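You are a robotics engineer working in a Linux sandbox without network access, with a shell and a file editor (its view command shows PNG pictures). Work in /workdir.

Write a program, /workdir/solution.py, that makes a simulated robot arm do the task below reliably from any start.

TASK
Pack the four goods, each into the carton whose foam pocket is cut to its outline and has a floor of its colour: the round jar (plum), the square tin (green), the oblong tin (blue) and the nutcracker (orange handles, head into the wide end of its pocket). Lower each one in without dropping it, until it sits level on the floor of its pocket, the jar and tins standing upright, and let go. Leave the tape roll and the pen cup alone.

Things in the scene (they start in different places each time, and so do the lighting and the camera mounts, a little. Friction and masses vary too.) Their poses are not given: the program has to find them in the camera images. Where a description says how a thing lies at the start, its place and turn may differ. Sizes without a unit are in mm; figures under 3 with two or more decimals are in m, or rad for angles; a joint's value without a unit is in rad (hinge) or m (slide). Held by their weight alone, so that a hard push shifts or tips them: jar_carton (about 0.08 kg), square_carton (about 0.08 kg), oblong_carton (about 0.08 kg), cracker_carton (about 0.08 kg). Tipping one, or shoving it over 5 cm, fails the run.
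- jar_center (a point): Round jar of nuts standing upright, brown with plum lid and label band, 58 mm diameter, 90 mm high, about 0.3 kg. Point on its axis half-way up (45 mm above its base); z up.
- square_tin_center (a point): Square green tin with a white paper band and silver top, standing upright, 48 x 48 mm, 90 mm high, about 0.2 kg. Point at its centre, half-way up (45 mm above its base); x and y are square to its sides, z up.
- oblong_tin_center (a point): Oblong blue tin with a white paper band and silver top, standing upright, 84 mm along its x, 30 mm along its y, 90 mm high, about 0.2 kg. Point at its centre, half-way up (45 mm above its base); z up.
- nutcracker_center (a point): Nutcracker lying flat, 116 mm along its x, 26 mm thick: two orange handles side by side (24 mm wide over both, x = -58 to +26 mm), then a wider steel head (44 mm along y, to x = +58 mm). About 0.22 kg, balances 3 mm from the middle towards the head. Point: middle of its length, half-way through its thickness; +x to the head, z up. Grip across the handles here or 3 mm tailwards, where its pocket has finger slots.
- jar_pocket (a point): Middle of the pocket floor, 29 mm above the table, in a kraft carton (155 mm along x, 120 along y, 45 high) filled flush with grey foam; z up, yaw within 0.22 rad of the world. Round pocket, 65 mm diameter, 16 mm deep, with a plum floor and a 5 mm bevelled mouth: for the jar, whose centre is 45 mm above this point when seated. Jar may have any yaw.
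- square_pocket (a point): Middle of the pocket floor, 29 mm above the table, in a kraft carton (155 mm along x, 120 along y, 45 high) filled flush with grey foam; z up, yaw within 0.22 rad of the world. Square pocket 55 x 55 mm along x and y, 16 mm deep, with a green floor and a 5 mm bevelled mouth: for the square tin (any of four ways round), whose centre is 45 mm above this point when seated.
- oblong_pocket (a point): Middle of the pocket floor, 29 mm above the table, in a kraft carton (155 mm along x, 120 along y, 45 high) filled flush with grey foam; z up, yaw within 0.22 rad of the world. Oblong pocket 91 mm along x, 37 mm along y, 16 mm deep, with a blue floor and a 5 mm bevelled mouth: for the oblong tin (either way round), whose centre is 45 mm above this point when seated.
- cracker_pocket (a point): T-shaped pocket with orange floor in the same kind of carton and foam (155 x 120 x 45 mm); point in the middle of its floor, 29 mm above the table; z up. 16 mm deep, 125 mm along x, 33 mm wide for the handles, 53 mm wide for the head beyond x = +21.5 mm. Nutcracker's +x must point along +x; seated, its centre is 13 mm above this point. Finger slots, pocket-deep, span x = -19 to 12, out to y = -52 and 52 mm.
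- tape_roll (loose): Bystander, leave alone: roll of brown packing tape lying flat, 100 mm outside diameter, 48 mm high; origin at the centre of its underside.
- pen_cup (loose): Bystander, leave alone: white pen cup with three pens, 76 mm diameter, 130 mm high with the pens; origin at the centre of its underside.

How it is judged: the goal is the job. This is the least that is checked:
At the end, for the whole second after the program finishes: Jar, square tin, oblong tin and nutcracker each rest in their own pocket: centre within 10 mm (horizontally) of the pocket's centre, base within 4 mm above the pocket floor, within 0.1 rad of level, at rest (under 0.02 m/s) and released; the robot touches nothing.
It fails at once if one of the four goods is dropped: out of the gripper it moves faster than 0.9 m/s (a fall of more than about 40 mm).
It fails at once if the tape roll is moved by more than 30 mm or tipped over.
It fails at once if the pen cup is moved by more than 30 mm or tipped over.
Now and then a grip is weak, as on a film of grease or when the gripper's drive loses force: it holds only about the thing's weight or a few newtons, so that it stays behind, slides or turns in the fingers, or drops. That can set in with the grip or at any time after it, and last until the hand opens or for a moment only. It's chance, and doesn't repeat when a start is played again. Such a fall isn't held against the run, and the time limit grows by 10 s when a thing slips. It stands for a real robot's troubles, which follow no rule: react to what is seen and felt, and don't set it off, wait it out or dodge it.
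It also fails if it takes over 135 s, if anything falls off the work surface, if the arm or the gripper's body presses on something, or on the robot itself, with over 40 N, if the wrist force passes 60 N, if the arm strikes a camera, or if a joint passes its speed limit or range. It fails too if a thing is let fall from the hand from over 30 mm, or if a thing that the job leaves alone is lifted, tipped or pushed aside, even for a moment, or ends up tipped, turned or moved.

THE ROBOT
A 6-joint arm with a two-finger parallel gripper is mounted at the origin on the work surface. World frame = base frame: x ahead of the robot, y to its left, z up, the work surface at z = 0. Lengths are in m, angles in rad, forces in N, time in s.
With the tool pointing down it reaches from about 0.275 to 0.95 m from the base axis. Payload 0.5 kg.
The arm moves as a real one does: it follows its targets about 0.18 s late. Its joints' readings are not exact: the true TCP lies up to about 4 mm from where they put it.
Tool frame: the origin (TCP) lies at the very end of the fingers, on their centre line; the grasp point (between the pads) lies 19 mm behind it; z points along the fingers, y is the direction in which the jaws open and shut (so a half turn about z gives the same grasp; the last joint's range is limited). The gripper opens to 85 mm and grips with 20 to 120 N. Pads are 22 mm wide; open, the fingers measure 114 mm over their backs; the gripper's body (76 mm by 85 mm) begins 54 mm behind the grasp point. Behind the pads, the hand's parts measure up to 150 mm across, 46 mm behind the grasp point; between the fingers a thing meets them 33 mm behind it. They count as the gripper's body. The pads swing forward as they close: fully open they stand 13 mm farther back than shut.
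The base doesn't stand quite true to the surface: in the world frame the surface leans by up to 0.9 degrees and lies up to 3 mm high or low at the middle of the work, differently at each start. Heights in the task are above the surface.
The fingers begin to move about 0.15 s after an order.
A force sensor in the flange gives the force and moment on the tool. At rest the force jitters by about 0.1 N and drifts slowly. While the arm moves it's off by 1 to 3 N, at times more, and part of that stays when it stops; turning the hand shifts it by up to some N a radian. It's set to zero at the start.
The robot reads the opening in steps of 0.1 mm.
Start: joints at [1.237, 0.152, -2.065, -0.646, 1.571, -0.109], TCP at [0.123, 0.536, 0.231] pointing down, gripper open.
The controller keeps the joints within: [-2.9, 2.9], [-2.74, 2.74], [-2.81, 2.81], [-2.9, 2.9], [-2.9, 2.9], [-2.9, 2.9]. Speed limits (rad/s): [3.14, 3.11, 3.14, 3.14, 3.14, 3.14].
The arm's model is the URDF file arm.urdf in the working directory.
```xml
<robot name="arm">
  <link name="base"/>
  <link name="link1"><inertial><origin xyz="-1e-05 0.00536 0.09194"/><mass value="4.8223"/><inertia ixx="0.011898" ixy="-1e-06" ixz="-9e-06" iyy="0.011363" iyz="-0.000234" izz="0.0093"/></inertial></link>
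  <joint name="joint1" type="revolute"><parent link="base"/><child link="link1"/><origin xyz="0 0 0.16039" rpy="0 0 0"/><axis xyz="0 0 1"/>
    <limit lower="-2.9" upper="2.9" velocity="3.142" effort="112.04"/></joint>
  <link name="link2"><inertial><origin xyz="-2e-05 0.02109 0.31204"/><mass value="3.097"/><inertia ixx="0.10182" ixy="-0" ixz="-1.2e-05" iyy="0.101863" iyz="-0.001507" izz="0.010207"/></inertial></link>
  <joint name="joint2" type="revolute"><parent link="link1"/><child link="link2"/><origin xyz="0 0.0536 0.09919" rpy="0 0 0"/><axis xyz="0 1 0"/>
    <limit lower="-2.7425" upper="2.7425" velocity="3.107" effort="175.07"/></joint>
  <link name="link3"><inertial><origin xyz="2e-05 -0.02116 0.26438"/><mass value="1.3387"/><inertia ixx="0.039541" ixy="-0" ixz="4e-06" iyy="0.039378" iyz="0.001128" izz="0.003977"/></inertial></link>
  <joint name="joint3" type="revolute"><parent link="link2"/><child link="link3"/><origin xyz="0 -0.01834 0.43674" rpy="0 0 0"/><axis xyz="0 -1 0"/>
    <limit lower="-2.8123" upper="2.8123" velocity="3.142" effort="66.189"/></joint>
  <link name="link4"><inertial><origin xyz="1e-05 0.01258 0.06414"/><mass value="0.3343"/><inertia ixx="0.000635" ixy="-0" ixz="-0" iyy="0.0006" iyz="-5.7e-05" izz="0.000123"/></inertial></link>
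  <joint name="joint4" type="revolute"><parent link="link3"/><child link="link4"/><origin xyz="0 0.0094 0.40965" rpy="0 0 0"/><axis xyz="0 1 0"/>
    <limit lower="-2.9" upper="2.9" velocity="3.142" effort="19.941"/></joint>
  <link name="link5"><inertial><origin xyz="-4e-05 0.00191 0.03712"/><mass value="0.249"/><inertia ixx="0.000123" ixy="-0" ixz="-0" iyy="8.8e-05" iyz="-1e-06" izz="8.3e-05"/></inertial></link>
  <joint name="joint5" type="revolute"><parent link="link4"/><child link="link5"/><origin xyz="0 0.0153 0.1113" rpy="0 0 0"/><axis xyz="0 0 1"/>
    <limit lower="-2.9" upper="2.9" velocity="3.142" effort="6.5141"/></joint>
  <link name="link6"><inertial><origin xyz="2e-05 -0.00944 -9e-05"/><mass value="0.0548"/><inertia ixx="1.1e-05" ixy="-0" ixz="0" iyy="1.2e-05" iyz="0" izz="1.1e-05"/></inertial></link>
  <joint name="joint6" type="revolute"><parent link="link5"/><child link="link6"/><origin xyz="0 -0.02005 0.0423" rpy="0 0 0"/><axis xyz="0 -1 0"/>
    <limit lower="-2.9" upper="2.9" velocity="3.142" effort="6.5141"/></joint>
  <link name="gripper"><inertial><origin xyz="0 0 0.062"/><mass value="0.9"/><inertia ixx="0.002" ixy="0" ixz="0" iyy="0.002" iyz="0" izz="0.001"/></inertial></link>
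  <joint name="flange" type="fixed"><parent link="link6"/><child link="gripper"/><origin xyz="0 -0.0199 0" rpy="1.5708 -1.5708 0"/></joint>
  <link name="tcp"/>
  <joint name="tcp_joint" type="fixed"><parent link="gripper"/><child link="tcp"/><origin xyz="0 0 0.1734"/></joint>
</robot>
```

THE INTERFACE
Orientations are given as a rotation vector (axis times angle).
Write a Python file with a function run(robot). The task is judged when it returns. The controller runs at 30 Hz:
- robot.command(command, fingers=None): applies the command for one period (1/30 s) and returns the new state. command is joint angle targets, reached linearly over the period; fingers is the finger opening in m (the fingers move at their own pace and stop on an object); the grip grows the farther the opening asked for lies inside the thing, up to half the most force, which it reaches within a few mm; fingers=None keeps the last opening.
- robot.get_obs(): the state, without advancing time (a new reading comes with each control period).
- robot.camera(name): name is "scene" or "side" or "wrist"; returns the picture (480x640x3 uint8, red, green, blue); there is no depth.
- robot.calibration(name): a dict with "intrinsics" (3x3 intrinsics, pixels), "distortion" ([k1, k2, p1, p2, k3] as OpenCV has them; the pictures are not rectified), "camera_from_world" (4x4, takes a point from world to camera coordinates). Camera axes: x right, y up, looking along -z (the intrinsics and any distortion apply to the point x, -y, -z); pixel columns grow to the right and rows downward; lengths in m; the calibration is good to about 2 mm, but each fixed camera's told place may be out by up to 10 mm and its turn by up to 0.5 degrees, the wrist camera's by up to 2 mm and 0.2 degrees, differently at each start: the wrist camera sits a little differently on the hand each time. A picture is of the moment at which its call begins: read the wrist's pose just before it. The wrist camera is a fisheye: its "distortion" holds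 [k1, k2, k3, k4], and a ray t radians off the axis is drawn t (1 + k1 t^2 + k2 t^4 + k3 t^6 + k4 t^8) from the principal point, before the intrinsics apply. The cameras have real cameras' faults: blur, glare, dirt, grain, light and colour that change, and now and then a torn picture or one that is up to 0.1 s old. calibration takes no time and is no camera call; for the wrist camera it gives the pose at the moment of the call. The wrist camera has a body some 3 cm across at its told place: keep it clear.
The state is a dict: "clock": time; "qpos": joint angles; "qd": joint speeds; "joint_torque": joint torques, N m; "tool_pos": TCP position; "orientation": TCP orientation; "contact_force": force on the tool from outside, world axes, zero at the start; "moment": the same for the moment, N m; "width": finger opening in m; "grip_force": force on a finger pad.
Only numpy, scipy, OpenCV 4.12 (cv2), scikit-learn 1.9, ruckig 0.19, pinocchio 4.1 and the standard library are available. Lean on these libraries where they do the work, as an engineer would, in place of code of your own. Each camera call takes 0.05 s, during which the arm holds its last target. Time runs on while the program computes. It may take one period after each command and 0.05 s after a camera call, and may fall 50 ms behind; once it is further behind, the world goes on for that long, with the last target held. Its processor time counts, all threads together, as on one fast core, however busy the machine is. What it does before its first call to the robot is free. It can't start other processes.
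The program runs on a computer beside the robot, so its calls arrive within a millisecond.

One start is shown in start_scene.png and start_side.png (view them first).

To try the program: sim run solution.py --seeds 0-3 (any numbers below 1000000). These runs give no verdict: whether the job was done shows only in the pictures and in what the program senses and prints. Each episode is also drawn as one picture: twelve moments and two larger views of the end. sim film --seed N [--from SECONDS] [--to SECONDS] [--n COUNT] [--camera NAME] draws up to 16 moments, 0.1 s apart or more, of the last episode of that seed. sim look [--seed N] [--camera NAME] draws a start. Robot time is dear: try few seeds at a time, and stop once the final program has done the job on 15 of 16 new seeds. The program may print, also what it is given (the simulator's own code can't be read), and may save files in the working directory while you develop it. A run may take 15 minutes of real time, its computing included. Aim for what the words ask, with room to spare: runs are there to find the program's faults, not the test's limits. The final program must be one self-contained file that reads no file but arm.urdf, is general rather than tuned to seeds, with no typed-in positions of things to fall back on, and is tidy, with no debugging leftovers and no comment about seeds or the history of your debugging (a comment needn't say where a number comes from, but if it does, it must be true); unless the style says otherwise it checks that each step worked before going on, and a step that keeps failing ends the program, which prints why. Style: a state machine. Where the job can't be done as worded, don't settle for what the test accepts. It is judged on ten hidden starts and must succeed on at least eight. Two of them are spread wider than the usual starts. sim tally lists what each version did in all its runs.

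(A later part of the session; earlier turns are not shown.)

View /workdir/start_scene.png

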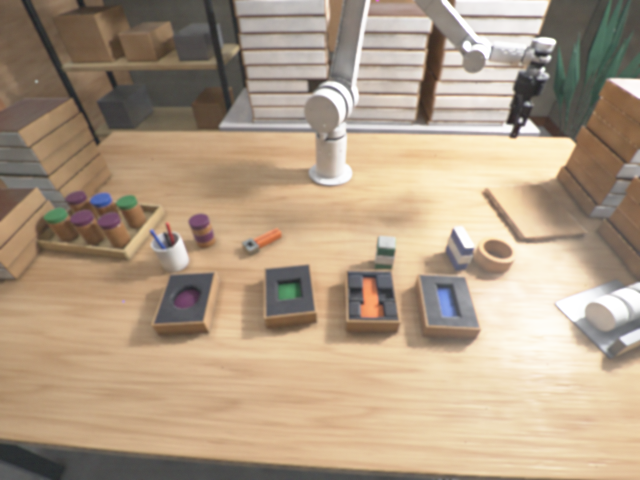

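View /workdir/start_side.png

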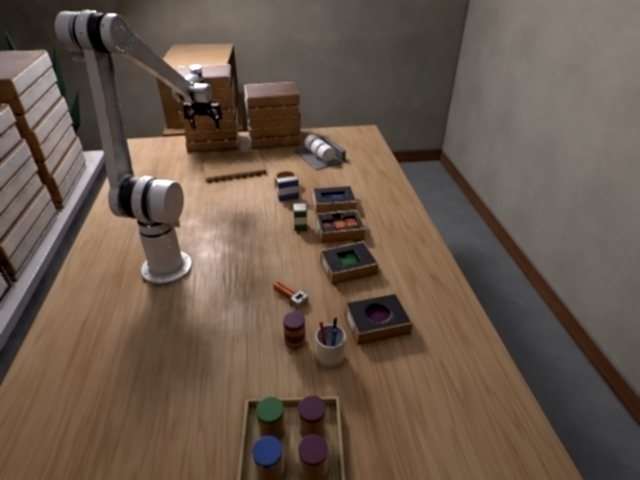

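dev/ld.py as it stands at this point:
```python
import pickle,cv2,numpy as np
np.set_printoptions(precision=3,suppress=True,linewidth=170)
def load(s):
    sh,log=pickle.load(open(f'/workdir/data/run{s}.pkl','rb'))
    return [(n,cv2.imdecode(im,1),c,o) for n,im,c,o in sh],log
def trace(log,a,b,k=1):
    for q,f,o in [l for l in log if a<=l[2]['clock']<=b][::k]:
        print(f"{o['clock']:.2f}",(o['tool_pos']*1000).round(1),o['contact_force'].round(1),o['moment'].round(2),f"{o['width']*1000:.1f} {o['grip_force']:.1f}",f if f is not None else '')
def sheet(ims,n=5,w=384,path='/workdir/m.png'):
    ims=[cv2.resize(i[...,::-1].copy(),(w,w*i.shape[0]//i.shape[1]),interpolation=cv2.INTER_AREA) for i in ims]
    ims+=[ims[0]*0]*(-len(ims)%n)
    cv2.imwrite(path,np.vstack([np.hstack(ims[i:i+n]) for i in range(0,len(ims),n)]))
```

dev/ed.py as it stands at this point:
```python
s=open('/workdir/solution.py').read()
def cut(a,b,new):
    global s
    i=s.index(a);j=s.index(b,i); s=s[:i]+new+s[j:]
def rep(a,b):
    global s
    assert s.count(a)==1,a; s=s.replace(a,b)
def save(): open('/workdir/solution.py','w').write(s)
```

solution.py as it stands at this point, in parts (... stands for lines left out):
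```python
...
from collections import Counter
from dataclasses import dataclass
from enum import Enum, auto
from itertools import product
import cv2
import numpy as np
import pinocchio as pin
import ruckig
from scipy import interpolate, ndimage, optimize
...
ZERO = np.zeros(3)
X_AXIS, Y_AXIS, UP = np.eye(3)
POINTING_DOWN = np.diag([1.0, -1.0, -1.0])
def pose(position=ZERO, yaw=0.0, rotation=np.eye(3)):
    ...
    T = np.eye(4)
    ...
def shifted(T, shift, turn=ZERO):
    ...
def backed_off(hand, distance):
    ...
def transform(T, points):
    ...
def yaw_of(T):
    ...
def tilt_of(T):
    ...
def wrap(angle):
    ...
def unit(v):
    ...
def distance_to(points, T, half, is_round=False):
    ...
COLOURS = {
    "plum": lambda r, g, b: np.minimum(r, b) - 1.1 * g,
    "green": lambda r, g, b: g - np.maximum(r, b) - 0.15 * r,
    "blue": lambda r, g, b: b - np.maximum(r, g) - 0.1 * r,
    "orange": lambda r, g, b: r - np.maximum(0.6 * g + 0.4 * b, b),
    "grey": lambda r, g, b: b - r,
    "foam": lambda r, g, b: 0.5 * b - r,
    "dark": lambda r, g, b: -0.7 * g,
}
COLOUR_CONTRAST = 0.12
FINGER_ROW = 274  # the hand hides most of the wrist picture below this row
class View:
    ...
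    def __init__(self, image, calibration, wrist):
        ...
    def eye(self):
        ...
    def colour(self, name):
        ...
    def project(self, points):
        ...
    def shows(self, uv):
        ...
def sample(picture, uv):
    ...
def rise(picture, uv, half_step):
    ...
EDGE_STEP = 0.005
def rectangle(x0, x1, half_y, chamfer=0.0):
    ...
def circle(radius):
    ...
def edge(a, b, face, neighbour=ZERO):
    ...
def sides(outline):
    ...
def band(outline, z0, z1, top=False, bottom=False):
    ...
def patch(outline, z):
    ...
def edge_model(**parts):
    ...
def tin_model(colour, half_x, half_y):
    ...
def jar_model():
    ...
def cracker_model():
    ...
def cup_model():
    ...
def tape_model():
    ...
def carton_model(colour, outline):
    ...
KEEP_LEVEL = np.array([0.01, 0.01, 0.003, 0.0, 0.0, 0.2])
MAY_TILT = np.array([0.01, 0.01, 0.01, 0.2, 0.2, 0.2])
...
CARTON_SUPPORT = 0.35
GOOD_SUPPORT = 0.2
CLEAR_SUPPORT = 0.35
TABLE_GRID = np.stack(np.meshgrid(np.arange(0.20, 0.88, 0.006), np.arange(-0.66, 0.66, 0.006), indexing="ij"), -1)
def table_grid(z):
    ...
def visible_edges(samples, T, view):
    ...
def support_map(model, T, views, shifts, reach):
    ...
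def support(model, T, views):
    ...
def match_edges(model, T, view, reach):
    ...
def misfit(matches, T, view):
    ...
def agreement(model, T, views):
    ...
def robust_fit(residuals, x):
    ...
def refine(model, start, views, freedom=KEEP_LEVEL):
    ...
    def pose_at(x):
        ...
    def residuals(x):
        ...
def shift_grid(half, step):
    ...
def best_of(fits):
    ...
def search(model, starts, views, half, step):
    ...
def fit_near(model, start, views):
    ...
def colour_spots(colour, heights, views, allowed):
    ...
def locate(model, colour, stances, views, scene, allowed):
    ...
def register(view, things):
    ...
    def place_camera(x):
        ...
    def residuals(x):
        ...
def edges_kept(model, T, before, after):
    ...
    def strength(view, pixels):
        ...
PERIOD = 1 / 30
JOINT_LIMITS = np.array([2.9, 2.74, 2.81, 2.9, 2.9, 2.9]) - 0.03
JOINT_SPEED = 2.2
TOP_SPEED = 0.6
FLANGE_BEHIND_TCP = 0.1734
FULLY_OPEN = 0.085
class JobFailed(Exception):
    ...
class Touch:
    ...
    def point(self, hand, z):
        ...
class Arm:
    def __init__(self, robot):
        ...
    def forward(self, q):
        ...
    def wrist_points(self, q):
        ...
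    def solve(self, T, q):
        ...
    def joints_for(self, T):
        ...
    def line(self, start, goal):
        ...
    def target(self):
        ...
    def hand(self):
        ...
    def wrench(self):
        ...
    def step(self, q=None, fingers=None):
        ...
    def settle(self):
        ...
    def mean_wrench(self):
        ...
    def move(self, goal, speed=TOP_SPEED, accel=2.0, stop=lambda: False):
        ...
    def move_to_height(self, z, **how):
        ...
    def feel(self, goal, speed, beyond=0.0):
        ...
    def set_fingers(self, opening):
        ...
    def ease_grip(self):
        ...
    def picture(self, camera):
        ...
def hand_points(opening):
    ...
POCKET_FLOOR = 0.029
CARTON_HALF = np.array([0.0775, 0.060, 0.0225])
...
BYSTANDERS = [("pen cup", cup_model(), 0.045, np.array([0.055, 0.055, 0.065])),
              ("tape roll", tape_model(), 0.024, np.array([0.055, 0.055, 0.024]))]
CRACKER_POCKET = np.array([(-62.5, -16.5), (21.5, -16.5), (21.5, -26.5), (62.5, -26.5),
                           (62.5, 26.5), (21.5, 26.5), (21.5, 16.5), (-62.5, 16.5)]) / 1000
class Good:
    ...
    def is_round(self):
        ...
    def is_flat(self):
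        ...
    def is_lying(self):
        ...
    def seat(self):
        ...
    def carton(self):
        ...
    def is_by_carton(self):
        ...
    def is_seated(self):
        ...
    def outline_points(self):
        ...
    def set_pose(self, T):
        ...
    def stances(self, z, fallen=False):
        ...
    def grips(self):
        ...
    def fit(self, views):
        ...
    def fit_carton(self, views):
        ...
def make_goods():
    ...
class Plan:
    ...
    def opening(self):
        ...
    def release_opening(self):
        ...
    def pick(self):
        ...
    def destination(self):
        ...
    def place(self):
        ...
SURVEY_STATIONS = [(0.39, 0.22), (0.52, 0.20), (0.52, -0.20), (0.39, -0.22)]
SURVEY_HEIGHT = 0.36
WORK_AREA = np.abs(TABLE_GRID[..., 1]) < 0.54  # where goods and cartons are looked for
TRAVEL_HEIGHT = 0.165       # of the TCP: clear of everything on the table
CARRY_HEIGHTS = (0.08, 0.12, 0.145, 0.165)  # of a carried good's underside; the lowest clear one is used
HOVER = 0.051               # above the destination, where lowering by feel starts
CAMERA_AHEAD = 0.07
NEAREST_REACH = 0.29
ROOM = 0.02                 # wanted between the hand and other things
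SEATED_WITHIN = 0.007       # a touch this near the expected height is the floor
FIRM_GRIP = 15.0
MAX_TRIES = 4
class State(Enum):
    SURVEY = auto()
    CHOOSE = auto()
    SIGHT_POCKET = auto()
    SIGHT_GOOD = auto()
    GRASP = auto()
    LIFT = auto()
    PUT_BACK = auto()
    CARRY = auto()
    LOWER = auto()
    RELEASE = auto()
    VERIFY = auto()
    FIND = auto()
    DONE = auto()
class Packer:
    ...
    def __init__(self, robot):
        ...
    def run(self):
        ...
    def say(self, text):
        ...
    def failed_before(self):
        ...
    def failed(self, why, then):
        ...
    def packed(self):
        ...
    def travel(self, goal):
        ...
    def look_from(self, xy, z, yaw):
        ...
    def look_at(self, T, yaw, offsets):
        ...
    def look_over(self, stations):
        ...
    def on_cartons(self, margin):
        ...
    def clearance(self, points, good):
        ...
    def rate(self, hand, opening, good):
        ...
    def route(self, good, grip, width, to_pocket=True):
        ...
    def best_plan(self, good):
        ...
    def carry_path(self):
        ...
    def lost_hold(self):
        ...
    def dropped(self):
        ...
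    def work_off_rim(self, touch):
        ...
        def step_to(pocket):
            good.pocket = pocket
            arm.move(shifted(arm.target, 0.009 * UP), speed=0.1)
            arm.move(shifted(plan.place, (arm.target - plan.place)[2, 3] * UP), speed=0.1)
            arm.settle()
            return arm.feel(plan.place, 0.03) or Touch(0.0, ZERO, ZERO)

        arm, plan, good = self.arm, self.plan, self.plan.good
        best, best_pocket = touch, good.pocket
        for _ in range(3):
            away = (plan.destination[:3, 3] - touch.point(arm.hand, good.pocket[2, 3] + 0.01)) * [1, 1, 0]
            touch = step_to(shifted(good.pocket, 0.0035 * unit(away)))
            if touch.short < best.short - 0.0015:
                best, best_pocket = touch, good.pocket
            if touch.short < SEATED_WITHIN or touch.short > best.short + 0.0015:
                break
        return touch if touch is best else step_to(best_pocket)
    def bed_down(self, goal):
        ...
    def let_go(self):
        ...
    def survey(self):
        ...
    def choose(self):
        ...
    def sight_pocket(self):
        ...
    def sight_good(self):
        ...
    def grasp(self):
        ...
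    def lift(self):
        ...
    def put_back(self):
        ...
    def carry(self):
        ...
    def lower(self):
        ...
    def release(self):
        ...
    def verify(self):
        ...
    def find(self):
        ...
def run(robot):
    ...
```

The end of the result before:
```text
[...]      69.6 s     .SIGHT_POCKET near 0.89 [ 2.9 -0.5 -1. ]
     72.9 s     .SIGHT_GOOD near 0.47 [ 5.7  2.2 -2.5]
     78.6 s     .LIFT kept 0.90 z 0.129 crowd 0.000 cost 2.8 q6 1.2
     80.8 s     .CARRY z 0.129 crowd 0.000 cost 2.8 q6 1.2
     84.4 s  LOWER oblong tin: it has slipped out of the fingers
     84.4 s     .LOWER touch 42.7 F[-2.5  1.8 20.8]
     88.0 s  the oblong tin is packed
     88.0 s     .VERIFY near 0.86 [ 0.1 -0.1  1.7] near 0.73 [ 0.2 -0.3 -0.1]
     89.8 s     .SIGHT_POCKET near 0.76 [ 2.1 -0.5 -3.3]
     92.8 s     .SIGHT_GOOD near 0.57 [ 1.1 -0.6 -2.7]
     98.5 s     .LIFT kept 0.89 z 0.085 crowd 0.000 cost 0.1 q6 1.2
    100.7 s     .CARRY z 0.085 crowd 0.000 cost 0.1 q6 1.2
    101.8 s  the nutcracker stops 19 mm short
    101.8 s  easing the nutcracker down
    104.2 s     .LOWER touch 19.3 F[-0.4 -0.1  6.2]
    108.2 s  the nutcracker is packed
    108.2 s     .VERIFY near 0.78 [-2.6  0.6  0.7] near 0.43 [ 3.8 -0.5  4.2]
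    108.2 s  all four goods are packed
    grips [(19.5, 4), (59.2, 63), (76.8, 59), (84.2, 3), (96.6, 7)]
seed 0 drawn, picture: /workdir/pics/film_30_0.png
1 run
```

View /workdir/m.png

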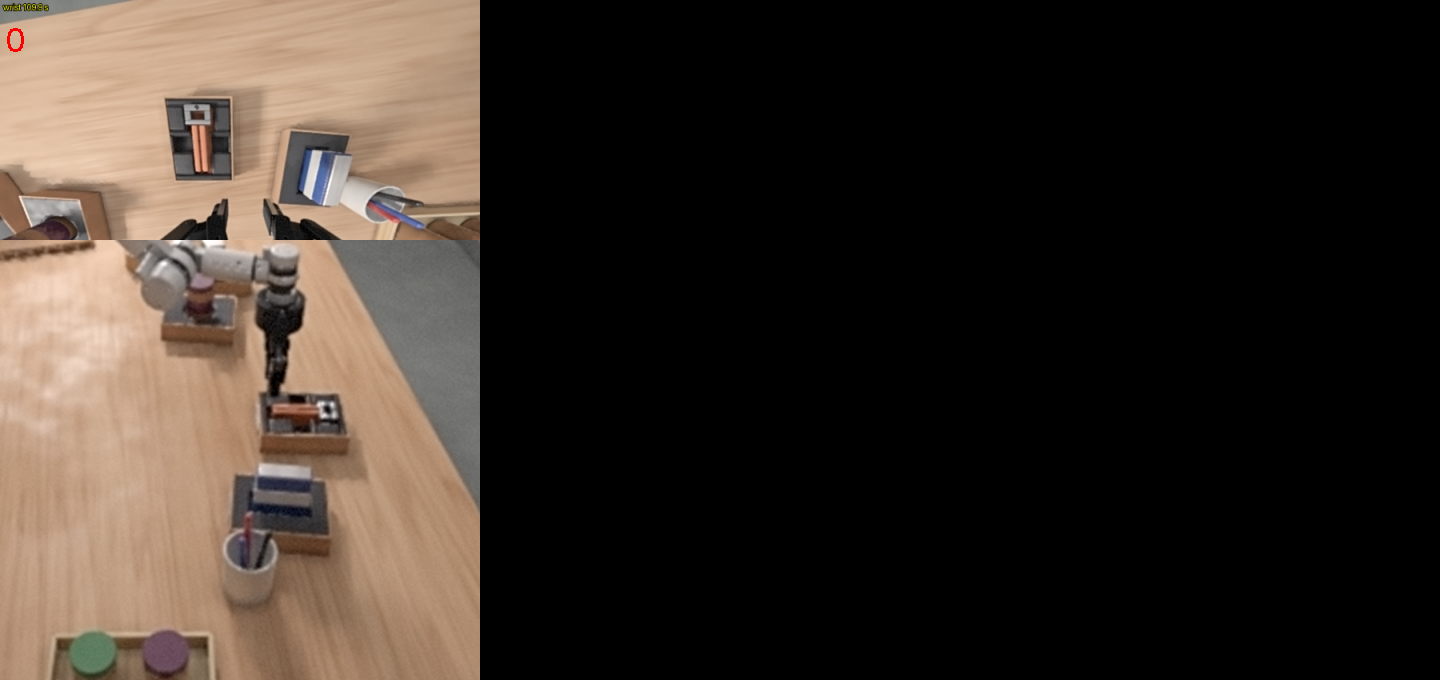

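```bash
cd /workdir; python - <<'E'
import sys; sys.path.insert(0,'dev')
from ld import *
sh,log=load(0); trace(log,101.4,105,3)
a=cv2.imread('pics/film_30_0.png')[...,::-1]
b=cv2.imread('pics/film_29_32.png')[...,::-1]
sheet([cv2.resize(x,(600,600),interpolation=cv2.INTER_CUBIC) for x in (a[890:970,925:1005],a[775:915,180:320],b[775:915,290:430])],3,600)
E
```

View /workdir/m.png

```text
101.42 [ 690.2 -146.6   63. ] [  8.7 -11.9  -2.1] [-0.4  -0.3  -0.13] 22.7 61.0 
101.52 [ 691.1 -146.9   58.3] [  9.3 -12.5  -2.4] [-0.4  -0.3  -0.13] 22.7 61.0 
101.62 [ 691.9 -147.2   53.7] [  9.5 -12.4  -2.5] [-0.41 -0.3  -0.13] 22.7 61.0 
101.72 [ 693.6 -147.7   50.8] [  7.8 -11.7   5.3] [-0.32 -0.44 -0.11] 22.7 62.1 
101.82 [ 695.  -148.1   50.9] [  8.6 -12.    3.5] [-0.34 -0.6  -0.13] 22.7 61.9 
101.92 [ 695.  -148.1   50.9] [ 10.1 -12.3   3.8] [-0.4  -0.85 -0.15] 22.7 61.9 0.022771999999999997
102.02 [ 694.8 -148.    50.8] [ 10.9 -12.2   5.4] [-0.44 -1.1  -0.16] 22.7 62.0 0.022891999999999992
102.12 [ 694.5 -147.9   51. ] [ 10.5 -12.3   3.9] [-0.44 -0.97 -0.15] 22.7 62.0 0.023011999999999987
102.22 [ 694.2 -147.8   51.2] [  9.8 -12.1   2.7] [-0.42 -0.79 -0.15] 23.2 41.5 0.023131999999999982
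102.32 [ 693.8 -147.7   51.2] [ 10.1 -12.1   2.1] [-0.42 -0.78 -0.15] 23.2 36.6 0.023251999999999978
102.42 [ 693.3 -147.6   51.2] [ 10.2 -12.4   2. ] [-0.44 -0.78 -0.15] 23.3 31.9 0.023371999999999973
102.52 [ 692.9 -147.5   51.2] [  9.9 -12.4   2. ] [-0.42 -0.75 -0.15] 23.4 27.2 0.023491999999999968
102.62 [ 692.6 -147.4   51.1] [ 10.1 -12.7   1.8] [-0.44 -0.75 -0.14] 23.5 22.5 0.023611999999999963
102.72 [ 692.5 -147.4   51.1] [ 10.1 -12.4   1.6] [-0.45 -0.74 -0.14] 23.7 17.7 0.023731999999999958
102.82 [ 692.1 -147.3   50.8] [  9.5 -12.5   1.1] [-0.46 -0.61 -0.13] 23.8 12.8 
102.92 [ 690.5 -146.5   49.4] [  9.1 -12.   -2.5] [-0.38 -0.28 -0.12] 23.8 7.7 
103.02 [ 690.3 -146.2   49.2] [  9.  -12.1  -2.2] [-0.41 -0.29 -0.14] 23.8 7.2 
103.12 [ 690.3 -146.1   49.2] [  8.9 -12.4  -2.5] [-0.41 -0.3  -0.12] 23.8 7.2 
103.22 [ 690.7 -146.1   49.5] [  9.2 -12.1  -1.8] [-0.42 -0.3  -0.12] 23.8 7.2 
103.32 [ 691.1 -146.2   48. ] [  9.1 -11.6  -1.9] [-0.4  -0.31 -0.13] 23.8 7.2 
103.42 [ 691.2 -146.2   44.8] [  8.8 -12.1  -2.6] [-0.4  -0.29 -0.12] 23.8 7.2 
103.52 [ 692.3 -146.5   42.6] [  8.9 -11.7  -2.5] [-0.39 -0.25 -0.12] 23.8 7.2 
103.62 [ 693.4 -146.8   40.8] [  8.5 -12.2  -2.5] [-0.4  -0.24 -0.13] 23.8 7.2 
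103.72 [ 694.1 -146.9   39.1] [  8.7 -12.3  -2.2] [-0.41 -0.24 -0.13] 23.8 7.2 
103.82 [ 694.7 -147.    37.2] [  8.9 -12.3  -1.6] [-0.41 -0.24 -0.13] 23.8 7.2 
103.92 [ 695.2 -147.2   35.4] [  4.4 -11.7   6.6] [-0.19  0.51 -0.13] 23.8 8.4 
104.02 [ 697.  -147.7   35.4] [  6.3 -11.3   6.7] [-0.15  0.28 -0.13] 23.8 8.3 
104.12 [ 697.8 -147.9   35.3] [  5.9 -10.8   8.2] [-0.09  0.35 -0.14] 23.8 8.5 
104.22 [ 698.1 -148.    35.3] [  5.7 -11.    8.5] [-0.1   0.37 -0.13] 23.8 8.6 0.04
104.32 [ 698.  -148.    35.1] [ 10.1 -11.5   0.1] [-0.38 -0.36 -0.13] 25.3 0.0 0.04
104.42 [ 697.6 -147.9   33.9] [  9.6 -12.    0.1] [-0.42 -0.32 -0.13] 39.0 0.0 0.04
104.52 [ 697.4 -147.8   33.2] [  9.7 -12.3  -0.1] [-0.43 -0.33 -0.14] 40.0 0.0 0.04
104.62 [ 697.4 -147.8   33.2] [  9.7 -12.3  -0.1] [-0.41 -0.32 -0.14] 40.0 0.0 
104.72 [ 697.4 -147.7   33.1] [  9.5 -12.2  -0. ] [-0.42 -0.32 -0.14] 40.0 0.0 
104.82 [ 696.2 -147.4   32.5] [  8.8 -11.7  -0.6] [-0.4  -0.31 -0.13] 40.0 0.0 
104.92 [ 695.3 -147.1   38.3] [  9.3 -12.9  -1.8] [-0.43 -0.31 -0.13] 40.0 0.0
```

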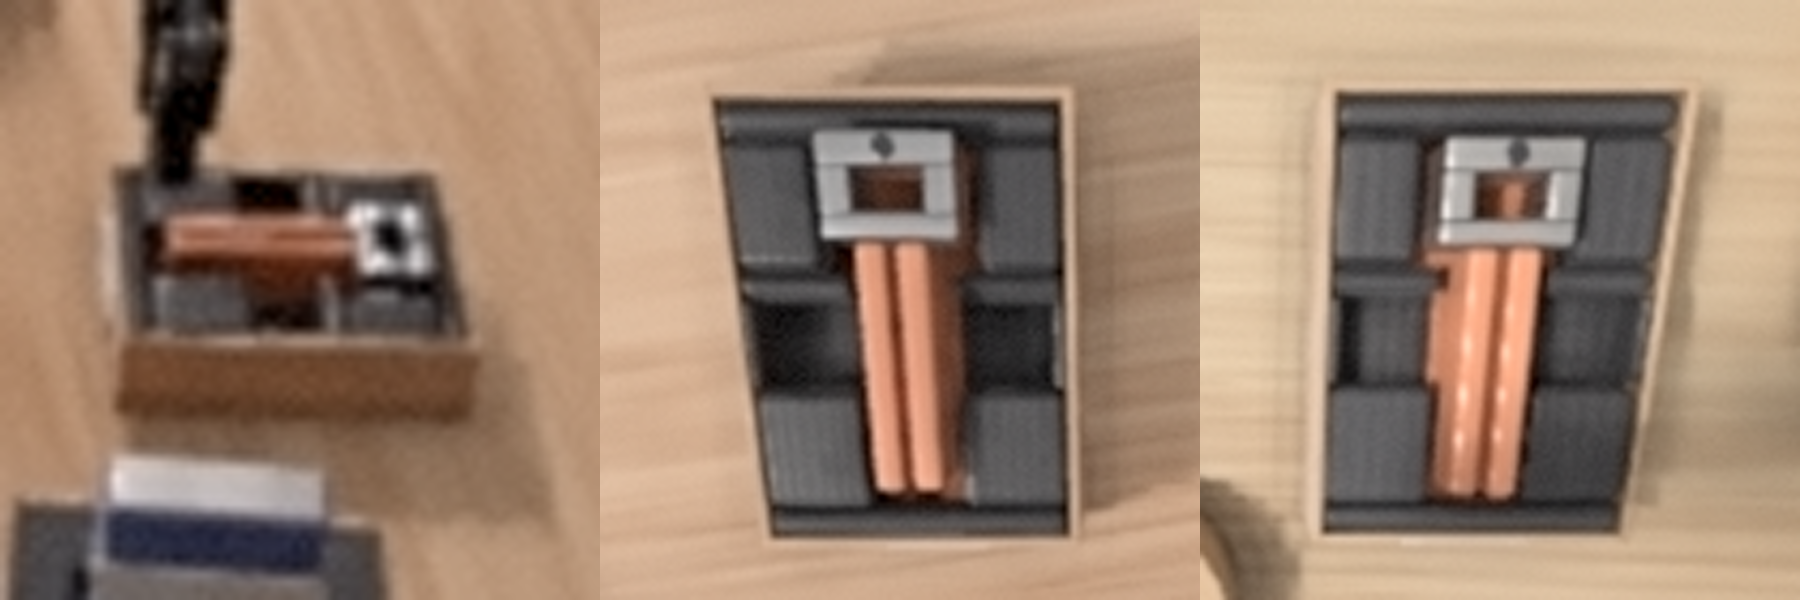

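```bash
cd /workdir/dev; python - <<'E'
from ed import *
rep('''            if touch.short < SEATED_WITHIN or touch.short > best.short + 0.0015:
                break
''','''            below_rim = touch is not best and touch.short < 0.012
            if touch.short < SEATED_WITHIN or below_rim or touch.short > best.short + 0.0015:
                break
''')
save()
E
cd ..; awk 'length>120{print FILENAME":"FNR": "length}' solution.py; python -m pyflakes solution.py 2>&1 | head -3; sed -n '415,1300p' solution.py
```

```text
solution.py:217: 121
solution.py:861: 123
solution.py:895: 122
solution.py:1039: 124
def edges_kept(model, T, before, after):
    """The share of a held good's edges in one wrist view that a later one shows at the same pixels."""
    def strength(view, pixels):
        return np.linalg.norm(rise(view.rgb, pixels, 0.75 * normals[:, None]), axis=-1)

    edges = [visible_edges(samples, T, before) for _, samples in model]
    _, uv, normals, _ = (np.concatenate(column) for column in zip(*edges))
    if not len(uv):
        return 1.0
    offsets = np.arange(-4, 4.1, 0.25)
    line = uv[:, None] + offsets[:, None] * normals[:, None]
    then, now = strength(before, line), strength(after, line)
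    clear = (then.max(axis=1) > 25) & (np.abs(offsets[then.argmax(axis=1)]) < 4) & (uv[:, 1] < FINGER_ROW - 10)
    kept = np.abs(offsets[then.argmax(axis=1)] - offsets[now.argmax(axis=1)]) < 1.3
    return kept[clear].mean() if clear.sum() >= 10 else 1.0


# ------------------------------------------------------------------ the arm

PERIOD = 1 / 30
JOINT_LIMITS = np.array([2.9, 2.74, 2.81, 2.9, 2.9, 2.9]) - 0.03
JOINT_SPEED = 2.2
TOP_SPEED = 0.6
FLANGE_BEHIND_TCP = 0.1734
FULLY_OPEN = 0.085


class JobFailed(Exception):
    """The job cannot go on; the message says why."""


@dataclass
class Touch:
    """A contact: how far short of its goal the hand stopped, and the change of force and moment."""
    short: float
    force: np.ndarray
    moment: np.ndarray

    def point(self, hand, z):
        """Where the contact is, given its height."""
        flange = backed_off(hand, FLANGE_BEHIND_TCP)[:3, 3]
        (fx, fy, fz), (mx, my, _), drop = self.force, self.moment, z - flange[2]
        return flange + [(drop * fx - my) / max(fz, 1.0), (drop * fy + mx) / max(fz, 1.0), drop]


class Arm:
    def __init__(self, robot):
        self.model = pin.buildModelFromUrdf("arm.urdf")
        self.data = self.model.createData()
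        self.tcp = self.model.getFrameId("tcp")
        self.robot = robot
        self.obs = robot.get_obs()
        self.q = np.array(self.obs["qpos"])

    def forward(self, q):
        pin.framesForwardKinematics(self.model, self.data, q)
        return self.data.oMf[self.tcp].homogeneous.copy()

    def wrist_points(self, q):
        pin.forwardKinematics(self.model, self.data, q)
        return np.array([self.data.oMi[joint].translation for joint in (4, 5, 6)])

    def solve(self, T, q):
        """Joint angles near q that put the hand at T, or None."""
        q = q.copy()
        for _ in range(40):
            now = self.forward(q)
            error = np.r_[T[:3, 3] - now[:3, 3], pin.log3(T[:3, :3] @ now[:3, :3].T)]
            if np.linalg.norm(error) < 1e-5:
                return q if np.all(np.abs(wrap(q)) < JOINT_LIMITS) else None
            J = pin.computeFrameJacobian(self.model, self.data, q, self.tcp, pin.LOCAL_WORLD_ALIGNED)
            step = np.linalg.solve(J.T @ J + 1e-6 * np.eye(6), J.T @ error)
            q += step * min(1.0, 0.4 / np.abs(step).max())
        return None

    def joints_for(self, T):
        """Elbow-up joint angles for a hand pose, or None if it is out of reach."""
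        bearing, yaw = np.arctan2(T[1, 3], T[0, 3]), np.arctan2(T[0, 1], -T[1, 1])
        q = self.solve(T, np.array([bearing, 0.2, -2.1, -0.73, np.pi / 2, wrap(bearing - yaw)]))
        return None if q is None else wrap(q)

    def line(self, start, goal):
        """Joint angles along the straight TCP path between two poses, as a function of 0..1."""
        q0, q1 = self.joints_for(start), self.joints_for(goal)
        if q0 is None or q1 is None:
            raise JobFailed(f"the hand cannot reach {goal[:3, 3].round(3)}")
        knots, path = np.linspace(0, 1, 13), []
        for s in knots:
            rough = q0 + s * (q1 - q0)
            q = self.solve(pose(start[:3, 3] + s * (goal - start)[:3, 3], 0.0, self.forward(rough)[:3, :3]), rough)
            path.append(rough if q is None else q)
        return interpolate.PchipInterpolator(knots, path)

    @property
    def target(self):
        return self.forward(self.q)

    @property
    def hand(self):
        return self.forward(np.array(self.obs["qpos"]))

    @property
    def wrench(self):
        return np.r_[self.obs["contact_force"], self.obs["moment"]]

    def step(self, q=None, fingers=None):
        if q is not None:
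            self.q = self.q + np.clip(q - self.q, -2.6 * PERIOD, 2.6 * PERIOD)
        self.obs = self.robot.command(self.q, fingers)

    def settle(self):
        """Hold until the hand has stood still for a tenth of a second."""
        trail = []
        for _ in range(30):
            trail.append(self.hand[:3] * [0.2, 0.2, 0.2, 1.0])
            if len(trail) > 4 and np.abs(trail[-1] - trail[-4]).max() < 0.0006:
                break
            self.step()

    def mean_wrench(self):
        readings = []
        for _ in range(4):
            self.step()
            readings.append(self.wrench)
        return np.mean(readings, axis=0)

    def move(self, goal, speed=TOP_SPEED, accel=2.0, stop=lambda: False):
        """Take the TCP along a straight line, unless stop() cuts the move short."""
        path = self.line(self.target, goal)
        joint_travel = np.abs(path(np.linspace(0, 1, 25), 1)).max()
        span = max(np.linalg.norm((goal - self.target)[:3, 3]), joint_travel * TOP_SPEED / JOINT_SPEED, 1e-4)
        limits, profile = ruckig.InputParameter(1), ruckig.Trajectory(1)
        limits.target_position = [span]
        limits.max_velocity, limits.max_acceleration, limits.max_jerk = [speed], [accel], [10 * accel]
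        ruckig.Ruckig(1).calculate(limits, profile)
        for t in np.arange(PERIOD, profile.duration + PERIOD, PERIOD):
            if stop():
                return
            self.step(path(profile.at_time(min(t, profile.duration))[0][0] / span))

    def move_to_height(self, z, **how):
        self.move(shifted(self.target, (z - self.target[2, 3]) * UP), **how)

    def feel(self, goal, speed, beyond=0.0):
        """Creep in a line to the goal and `beyond` it until something resists. Returns a Touch or None."""
        rest = self.mean_wrench()
        way = (goal - self.target)[:3, 3]
        left, direction, waited = np.linalg.norm(way), unit(way), 0
        while waited < 7:
            left = max(left - PERIOD * np.clip(2.0 * left, 0.013, speed), -beyond)
            waited += left <= -beyond
            self.step(self.solve(shifted(goal, -left * direction), self.q))
            if (rest - self.wrench)[:3] @ direction > 3.5:
                short = (goal - self.hand)[:3, 3] @ direction
                self.step(self.solve(shifted(goal, -short * direction), self.q))
                return Touch(short, *np.split(self.mean_wrench() - rest, 2))
        return None

    def set_fingers(self, opening):
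        """Order an opening and wait for the fingers to stop."""
        widths = []
        while len(widths) < 10 or (len(widths) < 60 and np.ptp(widths[-4:]) > 0.00025):
            self.step(fingers=opening)
            widths.append(self.obs["width"])

    def ease_grip(self):
        """Loosen the fingers until they only just hold."""
        opening = self.obs["width"]
        for _ in range(45):
            if self.obs["grip_force"] < 15:
                break
            opening += 0.00004
            self.step(fingers=opening)

    def picture(self, camera):
        """The median of three pictures, which takes out a torn one and some of the grain."""
        calibration = self.robot.calibration(camera)
        a, b, c = (self.robot.camera(camera) for _ in range(3))
        return View(np.maximum(np.minimum(a, b), np.minimum(np.maximum(a, b), c)), calibration, camera == "wrist")


def hand_points(opening):
    """Points on the outside of the fingers, knuckles, body and camera, in the tool's frame."""
    back, knuckle = opening / 2 + 0.0145, 0.058 + 0.2 * opening
    rings = [(0.011, back, -0.003), (0.014, back + 0.004, -0.03), (0.018, knuckle, -0.058), (0.018, knuckle, -0.09),
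             (0.038, 0.043, -0.073), (0.038, 0.043, -0.12)]
    points = [(i * x, j * y, z) for x, y, z in rings for i in (-1, 0, 1) for j in (-1, 1)]
    return np.array(points + [(0.088, y, -0.127) for y in (-0.022, 0.01)])


# ------------------------------------------------------------------ the goods

POCKET_FLOOR = 0.029
CARTON_HALF = np.array([0.0775, 0.060, 0.0225])
# Things to leave alone: name, model, height of its centre, half sizes of the cylinder to keep out of.
BYSTANDERS = [("pen cup", cup_model(), 0.045, np.array([0.055, 0.055, 0.065])),
              ("tape roll", tape_model(), 0.024, np.array([0.055, 0.055, 0.024]))]
CRACKER_POCKET = np.array([(-62.5, -16.5), (21.5, -16.5), (21.5, -26.5), (62.5, -26.5),
                           (62.5, 26.5), (21.5, 26.5), (21.5, 16.5), (-62.5, 16.5)]) / 1000


@dataclass(eq=False)
class Good:
    name: str
    colour: str
    model: list
    carton_model: list
    half: np.ndarray            # half sizes
    ways: int                   # ways round it is put into its pocket
    pose: np.ndarray = None
    home: np.ndarray = None     # where it was at the start: a free place to set it down
    pocket: np.ndarray = None
    pocket_seen_at: float = None  # the hand's yaw at the last close look, None if that is out of date
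    disturbed: bool = False     # it may be tilted
    packed: bool = False

    @property
    def is_round(self):
        return self.ways > 4

    @property
    def is_flat(self):
        return self.half[2] < 0.02

    @property
    def is_lying(self):
        return tilt_of(self.pose) > 0.8

    @property
    def seat(self):
        return shifted(self.pocket, self.half[2] * UP)

    @property
    def carton(self):
        return shifted(self.pocket, (CARTON_HALF[2] - POCKET_FLOOR) * UP)

    @property
    def is_by_carton(self):
        return distance_to(self.pose[:3, 3], self.carton, CARTON_HALF) < 0.04

    @property
    def is_seated(self):
        offset = (self.pose - self.seat)[:3, 3]
        turned = wrap(self.ways * (yaw_of(self.pose) - yaw_of(self.seat))) / self.ways
        return (np.linalg.norm(offset[:2]) < 0.0075 and offset[2] < 0.0065 and tilt_of(self.pose) < 0.1
                and (self.is_round or abs(turned) < 0.2))

    @property
    def outline_points(self):
        return np.array(list(product(np.linspace(-1, 1, 5), (-1, 0, 1), (-1, 0, 1)))) * self.half

    def set_pose(self, T):
        """Take a fitted pose; the jar's turn about its axis, which no fit can tell, is taken as none."""
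        if self.is_round:
            y = unit(np.cross(T[:3, 2], X_AXIS) if tilt_of(T) < 0.8 else np.cross(UP, T[:3, 2]))
            T = pose(T[:3, 3], 0.0, np.c_[np.cross(y, T[:3, 2]), y, T[:3, 2]])
        self.pose = T

    def stances(self, z, fallen=False):
        """For each way it can rest on a surface at height z, its poses round a spot of its colour."""
        rests = [(np.eye(3), 1 if self.is_round else 28 // self.ways, 0.016 * X_AXIS * self.is_flat)]
        if fallen and not self.is_flat:
            axes = (X_AXIS, Y_AXIS) if self.ways == 2 else (Y_AXIS,)
            rests += [(pin.exp3(np.pi / 2 * axis), 28, ZERO) for axis in axes]
        return [[pose(ZERO, i * np.pi / 14) @ pose(ahead + (z + np.abs(R[2]) @ self.half) * UP, 0.0, R)
                 for i in range(count)] for R, count, ahead in rests]

    def grips(self):
        """Ways to hold it as it lies now: (hand pose in its frame, its width between the pads)."""
        if self.is_flat:
            return [(pose([-0.002, 0, -0.008], turn, POINTING_DOWN), 0.024) for turn in (0.0, np.pi)]
        if not self.is_lying:
            turns = np.arange(self.ways) * 2 * np.pi / self.ways
            return [(pose(0.004 * UP, turn, POINTING_DOWN), 2 * self.half[1]) for turn in turns]
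        # A fallen good is held aslant near its top, so that a quarter turn of the hand stands it up.
        grips = []
        for quarter, pitch in product(range(4), np.outer((1, -1), (0.6, 0.8, 1.0, 1.2, 1.35)).ravel()):
            along, across = np.roll(self.half[:2], quarter)
            corner = abs(np.sin(pitch)) * along + np.cos(pitch) * 0.022
            grip = pose(0.023 * UP, quarter * np.pi / 2, pin.exp3(pitch * Y_AXIS) @ POINTING_DOWN)
            grip = backed_off(grip, max(corner - 0.046, -0.012))
            if abs((self.pose @ grip)[2, 1]) < 0.5 and (self.pose @ grip)[2, 2] < -0.5:
                grips.append((grip, 2 * across))
        return grips

    def fit(self, views):
        """Fit its pose near the last known one, leaning only if the pictures clearly say so. Returns the support."""
        upmost = self.pose[:3, np.abs(self.pose[2, :3]).argmax()]
        axis = np.cross(upmost * np.sign(upmost[2]), UP)
        level = shifted(self.pose, ZERO, unit(axis) * np.arcsin(np.linalg.norm(axis)))
        score, T = fit_near(self.model, level, views)
        if self.disturbed:
            leans = [shifted(level, 0.007 * UP, lean * np.array([np.cos(a), np.sin(a), 0]))
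                     for lean in (0.15, 0.35) for a in np.arange(8) * np.pi / 4]
            _, found = search(self.model, leans, views, 0.021, 0.003)
            fits = [refine(self.model, start, views, MAY_TILT) for start in (found, T, self.pose)]
            best, leaning = best_of((agreement(self.model, fit[1], views), fit) for fit in fits)
            off_level = np.arccos(min(np.abs(leaning[1][2, :3]).max(), 1.0))
            if off_level > 0.1 and best > agreement(self.model, T, views) + 0.07:
                score, T = leaning
        self.set_pose(T)
        return score

    def fit_carton(self, views):
        """Follow the carton by its foam alone, for when the good hides the pocket."""
        score, pocket = fit_near(self.carton_model[:1], self.pocket, views)
        if score > CARTON_SUPPORT:
            self.pocket = pocket if len(views) > 1 else pose([*pocket[:2, 3], self.pocket[2, 3]], yaw_of(pocket))


def make_goods():
    return [
        Good("square tin", "green", tin_model("green", 0.024, 0.024),
             carton_model("green", rectangle(-0.0275, 0.0275, 0.0275)), np.array([0.024, 0.024, 0.045]), 4),
        Good("jar", "plum", jar_model(), carton_model("plum", circle(0.0325)), np.array([0.029, 0.029, 0.045]), 12),
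        Good("oblong tin", "blue", tin_model("blue", 0.042, 0.015),
             carton_model("blue", rectangle(-0.0455, 0.0455, 0.0185)), np.array([0.042, 0.015, 0.045]), 2),
        Good("nutcracker", "orange", cracker_model(),
             carton_model("orange", CRACKER_POCKET), np.array([0.058, 0.022, 0.013]), 1),
    ]


@dataclass
class Plan:
    """How one good is to be moved."""
    good: Good
    grip: np.ndarray            # the hand's pose in the good's frame
    width: float                # the good's width between the pads
    yaw: float = 0.0            # its turn at the destination
    to_pocket: bool = True      # otherwise to its home on the table, to be gripped anew
< truncated lines 335-511 >
...s if np.isfinite(plan.cost)), key=lambda plan: plan.cost, default=None)

    def carry_path(self):
        """Hand poses over the start and the destination, at the lowest height with a clear way between."""
        plan, good = self.plan, self.plan.good
        load = transform(np.linalg.inv(plan.grip), good.outline_points)
        points = np.vstack([load, hand_points(plan.width)])
        ends = (self.arm.target, shifted(plan.place, HOVER * UP))
        for height in CARRY_HEIGHTS:
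            path = [shifted(T, max(height - transform(T, load)[:, 2].min(), 0) * UP) for T in ends]
            joints = self.arm.line(*path)(np.linspace(0, 1, 40))
            swept = np.vstack([transform(self.arm.forward(q), points) for q in joints])
            at_ends = self.clearance(np.vstack([transform(T, points) for T in path]), good)
            if self.clearance(swept, good) >= np.clip(at_ends - 0.002, 0.5 * ROOM, ROOM):
                break
        return path

    # -------------------------------------------------------------- the grip

    def lost_hold(self):
        return self.arm.obs["width"] < self.gripped_width - 0.003

    def dropped(self):
        good = self.plan.good
        good.pose = self.arm.hand @ np.linalg.inv(self.plan.grip)
        good.disturbed = True
        self.arm.settle()
        return self.failed("it has slipped out of the fingers", State.FIND)

    def work_off_rim(self, touch):
        """Step the good away from the point that bears, and leave it where it sinks deepest. Returns that touch."""
        def step_to(pocket):
            good.pocket = pocket
            arm.move(shifted(arm.target, 0.009 * UP), speed=0.1)
            arm.move(shifted(plan.place, (arm.target - plan.place)[2, 3] * UP), speed=0.1)
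            arm.settle()
            return arm.feel(plan.place, 0.03) or Touch(0.0, ZERO, ZERO)

        arm, plan, good = self.arm, self.plan, self.plan.good
        best, best_pocket = touch, good.pocket
        for _ in range(3):
            away = (plan.destination[:3, 3] - touch.point(arm.hand, good.pocket[2, 3] + 0.01)) * [1, 1, 0]
            touch = step_to(shifted(good.pocket, 0.0035 * unit(away)))
            if touch.short < best.short - 0.0015:
                best, best_pocket = touch, good.pocket
            below_rim = touch is not best and touch.short < 0.012
            if touch.short < SEATED_WITHIN or below_rim or touch.short > best.short + 0.0015:
                break
        return touch if touch is best else step_to(best_pocket)

    def bed_down(self, goal):
        """Let a good that has slid or swung in the fingers go back as the hand sinks, until it lies level."""
        self.say(f"easing the {self.plan.good.name} down")
        self.arm.ease_grip()
        rest = self.arm.mean_wrench()
        self.arm.move(goal, speed=0.02, stop=lambda: np.linalg.norm((self.arm.wrench - rest)[:3]) > 20)
        self.arm.settle()

    def let_go(self):
        """Open the fingers and draw them back off the good."""
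        self.arm.set_fingers(self.plan.release_opening)
        self.arm.move(backed_off(self.arm.target, 0.055), speed=0.25, accel=0.7)

    # -------------------------------------------------------------- states

    def survey(self):
        """Find the cartons, the goods and the bystanders."""
        scene = self.arm.picture("scene")
        wrist = self.look_over(SURVEY_STATIONS + self.failed_before * np.array([0.025, 0.04]))
        for good in self.goods:
            starts = [pose([x, 0, POCKET_FLOOR], yaw) for yaw in np.linspace(-0.3, 0.3, 7)
                      for x in ((-0.02, 0.02) if good.is_flat else (0.0,))]
            score, good.pocket = locate(good.carton_model, good.colour, [starts], wrist, scene, WORK_AREA)
            if score < CARTON_SUPPORT:
                return self.failed(f"the carton for the {good.name} is not to be seen", State.SURVEY)
        register(scene, [(good.carton_model, good.pocket) for good in self.goods])
        self.scene_from_world = scene.from_world
        views, free = wrist + [scene, scene], ~self.on_cartons(0.008)
        for good in self.goods:
            score, T = locate(good.model, good.colour, good.stances(0.0), views, scene, free & WORK_AREA)
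            if score < GOOD_SUPPORT:
                return self.failed(f"the {good.name} is not to be seen", State.SURVEY)
            good.set_pose(T)
            good.home = T[:3, 3].copy()
            free &= distance_to(table_grid(good.half[2]), T, good.half) > 0.015
        self.keep_out = []
        for name, model, z, half in BYSTANDERS:
            starts = [pose(shift + z * UP) for shift in shift_grid(0.028, 0.056)]
            score, T = locate(model, model[0][0], [starts], views, scene, free)
            if score > GOOD_SUPPORT:
                self.keep_out.append((pose([*T[:2, 3], half[2]]), half, True))
            elif 2 * half[2] > CARRY_HEIGHTS[0]:
                return self.failed(f"the {name} is not to be seen", State.SURVEY)
            else:
                self.say(f"the {name} is not to be seen; goods are carried above its height in any case")
        return State.CHOOSE

    def choose(self):
        """Take the good with most room round it next; one that is under way comes first."""
        left = [good for good in self.goods if not good.packed]
        if not left:
            return State.DONE
        if self.plan and self.plan.good in left:
            left = [self.plan.good]
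        plans = [plan for plan in map(self.best_plan, left) if plan]
        if not plans:
            self.plan = Plan(left[0], np.eye(4), 2 * left[0].half[1])
            return self.failed("there is no way to grip it as it seems to lie", State.FIND)
        self.plan = min(plans, key=lambda plan: plan.crowding)
        self.arm.step(fingers=self.plan.opening)
        return State.SIGHT_POCKET

    def sight_pocket(self):
        """Measure the pocket with the hand turned as for placing, so that the camera's own error cancels."""
        good, yaw = self.plan.good, yaw_of(self.plan.place)
        seen = good.pocket_seen_at is not None and abs(wrap(yaw - good.pocket_seen_at)) < 0.6
        if seen or not self.plan.to_pocket or (good.disturbed and good.is_by_carton):
            return State.SIGHT_GOOD
        offsets = [(0.0, 0.0)] if not self.failed_before else [(-0.02 * self.failed_before, side) for side in (0.07, -0.07)]
        score, pocket = fit_near(good.carton_model, good.pocket, self.look_at(good.pocket, yaw, offsets))
        if score < CARTON_SUPPORT:
            return self.failed("the pocket does not show clearly", State.SIGHT_POCKET)
        good.pocket, good.pocket_seen_at = pocket, yaw
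        return State.SIGHT_GOOD

    def sight_good(self):
        """Measure the good from either side, with the hand turned as for gripping."""
        good, expected = self.plan.good, self.plan.good.pose
        yaw = np.arctan2(self.plan.pick[0, 1], -self.plan.pick[1, 1])
        views = self.look_at(expected, yaw, [(0.0, 0.09), (0.0, -0.09)])
        score = good.fit(views)
        if score < CLEAR_SUPPORT:
            good.pose = expected
            views += self.look_at(expected, yaw, [(-0.07, 0.13), (-0.07, -0.13)])
            score = good.fit(views)
        # A faint fit is believed only once a search of the whole table has led here too.
        if score < (GOOD_SUPPORT if self.failed_before else CLEAR_SUPPORT):
            good.pose = expected
            return self.failed("it is not where it was expected", State.FIND)
        if not good.disturbed:
            good.home = good.pose[:3, 3].copy()
        if good.is_by_carton:
            good.fit_carton(views)
            if good.is_seated:
                return self.packed()
        if np.isinf(self.rate(self.plan.pick, self.plan.opening, good)[0]):
            return self.failed("the planned grip is out of reach", State.CHOOSE)
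        return State.GRASP

    def grasp(self):
        """Bring the fingers round the good, feeling for anything in the way, and close them."""
        arm, plan = self.arm, self.plan
        pick, tight = plan.pick, plan.opening - plan.width < 0.005
        approach = backed_off(pick, 0.032 if plan.good.is_flat or tight else 0.05)
        self.travel(shifted(approach, max(TRAVEL_HEIGHT - approach[2, 3], 0) * UP))
        for _ in range(8 if tight else 1):
            arm.move(approach, speed=0.3, accel=1.2)
            arm.settle()
            touch = arm.feel(pick, 0.025 if tight else 0.05)
            if touch is None or touch.short < 0.005:
                break
            # Next time, pass farther outside on the side of the finger that touched.
            side = np.sign((touch.point(arm.hand, arm.hand[2, 3]) - arm.hand[:3, 3]) @ pick[:3, 1])
            pick = shifted(pick, 0.0007 * side * pick[:3, 1])
            approach = backed_off(pick, touch.short + 0.006)
        else:
            arm.move(backed_off(pick, 0.06), speed=0.2)
            plan.good.disturbed = True
            return self.failed("a finger met something on the way in", State.SIGHT_GOOD)
        if touch:
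            pick = backed_off(pick, touch.short + 0.003)
            arm.move(pick)
        arm.set_fingers(0.0)
        if abs(arm.obs["width"] - plan.width) > 0.005:
            width = arm.obs["width"]
            arm.set_fingers(plan.opening)
            arm.move(backed_off(pick, 0.06), speed=0.2)
            plan.good.disturbed = True
            return self.failed(f"the fingers closed to {width * 1000:.0f} mm", State.SIGHT_GOOD)
        if touch:
            plan.grip = np.linalg.inv(plan.good.pose) @ pick
        self.gripped_width = arm.obs["width"]
        return State.LIFT

    def lift(self):
        """Raise the good a little, check that it comes along, and go on up to carrying height."""
        arm, good = self.arm, self.plan.good
        held, before = arm.hand @ np.linalg.inv(self.plan.grip), arm.picture("wrist")
        arm.move(shifted(arm.target, 0.016 * UP), speed=0.1, accel=0.6)
        arm.settle()
        if not self.lost_hold() and edges_kept(good.model, held, before, arm.picture("wrist")) < 0.45:
            return self.failed("it does not come along", State.PUT_BACK)
        arm.move(self.carry_path()[0], speed=0.3, accel=1.0,
                 stop=lambda: self.lost_hold() or arm.obs["grip_force"] < FIRM_GRIP)
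        if self.lost_hold():
            return self.dropped()
        if arm.obs["grip_force"] < FIRM_GRIP:
            return self.failed("the grip has gone weak", State.PUT_BACK)
        return State.CARRY

    def put_back(self):
        """Set the good down where it was picked up, to grip it anew."""
        self.arm.settle()
        touch = self.arm.feel(self.plan.pick, 0.05)
        if self.lost_hold():
            return self.dropped()
        if touch and touch.short > SEATED_WITHIN and self.plan.good.is_flat:
            self.bed_down(self.plan.pick)
        self.let_go()
        self.plan.good.disturbed = True
        return State.CHOOSE

    def carry(self):
        """Take the good to just above its destination."""
        for goal in (*self.carry_path(), shifted(self.plan.place, HOVER * UP)):
            self.arm.move(goal, speed=0.4, accel=0.9, stop=self.lost_hold)
        self.arm.settle()
        return self.dropped() if self.lost_hold() else State.LOWER

    def lower(self):
        """Lower the good by feel until it bears on the pocket's floor, or on the table."""
        plan, good = self.plan, self.plan.good
        touch = self.arm.feel(plan.place, 0.05, beyond=0.012)
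        if self.lost_hold():
            return self.failed("it has slipped out of the fingers", State.RELEASE)
        if touch is None:
            self.arm.move(shifted(plan.place, 0.01 * UP), speed=0.1)
            good.pocket, good.home = shifted(good.pocket, -0.005 * UP), good.home - 0.005 * UP
            return self.failed("it touches nothing", State.LOWER)
        plan.went_smoothly = touch.short < SEATED_WITHIN
        if not plan.went_smoothly:
            self.say(f"the {good.name} stops {touch.short * 1000:.0f} mm short")
            if plan.to_pocket and not good.is_flat:
                touch = self.work_off_rim(touch)
            if touch.short >= SEATED_WITHIN:
                self.bed_down(plan.place)
        return State.RELEASE

    def release(self):
        good = self.plan.good
        self.let_go()
        good.set_pose(self.plan.destination)
        good.disturbed = True
        return State.VERIFY if self.plan.to_pocket else State.CHOOSE

    def verify(self):
        """Check from above that the good sits level in its pocket; in any doubt, from both sides."""
        good, views = self.plan.good, []
        for side in (0.08, -0.08):
            views += self.look_at(good.seat, yaw_of(self.plan.place), [(0.0, side)])
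            if self.plan.went_smoothly or len(views) == 2:
                good.fit_carton(views)
                good.set_pose(good.seat @ pose(ZERO, self.plan.yaw))
                if good.fit(views) > GOOD_SUPPORT and good.is_seated:
                    return self.packed()
        return self.failed("it is not seen to sit in its pocket", State.CHOOSE)

    def find(self):
        """Look for a lost good near where it was last known, then anywhere; it may have fallen over."""
        good = self.plan.good
        x, y = good.pose[:2, 3]
        self.arm.step(fingers=self.plan.opening)
        nearby = not self.failed_before and not self.failures[State.SIGHT_GOOD, good]
        wrist = self.look_over([(x - 0.13, y + 0.16), (x, y - 0.16)] if nearby else SURVEY_STATIONS)
        scene = self.arm.picture("scene")
        scene.from_world = self.scene_from_world
        views = wrist + [scene]
        for other in self.goods:
            _, found = search(other.carton_model, [other.pocket], wrist, 0.048, 0.004)
            score, pocket = refine(other.carton_model, found, wrist)
            if score > CARTON_SUPPORT and np.linalg.norm((pocket - other.pocket)[:2, 3]) > 0.006:
                other.pocket, other.pocket_seen_at = pocket, None
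        area = np.linalg.norm(TABLE_GRID - [x, y], axis=-1) < 0.2 if nearby else WORK_AREA
        on_table, on_carton = (locate(good.model, good.colour, good.stances(z, fallen=True), views, scene, area & where)
                               for z, where in ((0.0, ~self.on_cartons(0.001)), (0.037, self.on_cartons(0.02))))
        # Foam and pocket floors can look a little like a good, so a find on a carton has to be clearly better.
        score, T = best_of([on_table, (on_carton[0] - 0.1, on_carton[1])])
        if score < GOOD_SUPPORT:
            return self.failed("it is not to be seen", State.FIND)
        good.set_pose(T)
        good.disturbed = True
        self.say(f"found the {good.name}{', fallen over' if good.is_lying else ''}")
        return State.CHOOSE


def run(robot):
    try:
        Packer(robot).run()
    except JobFailed as reason:
        print(f"Stopped: {reason}")
```

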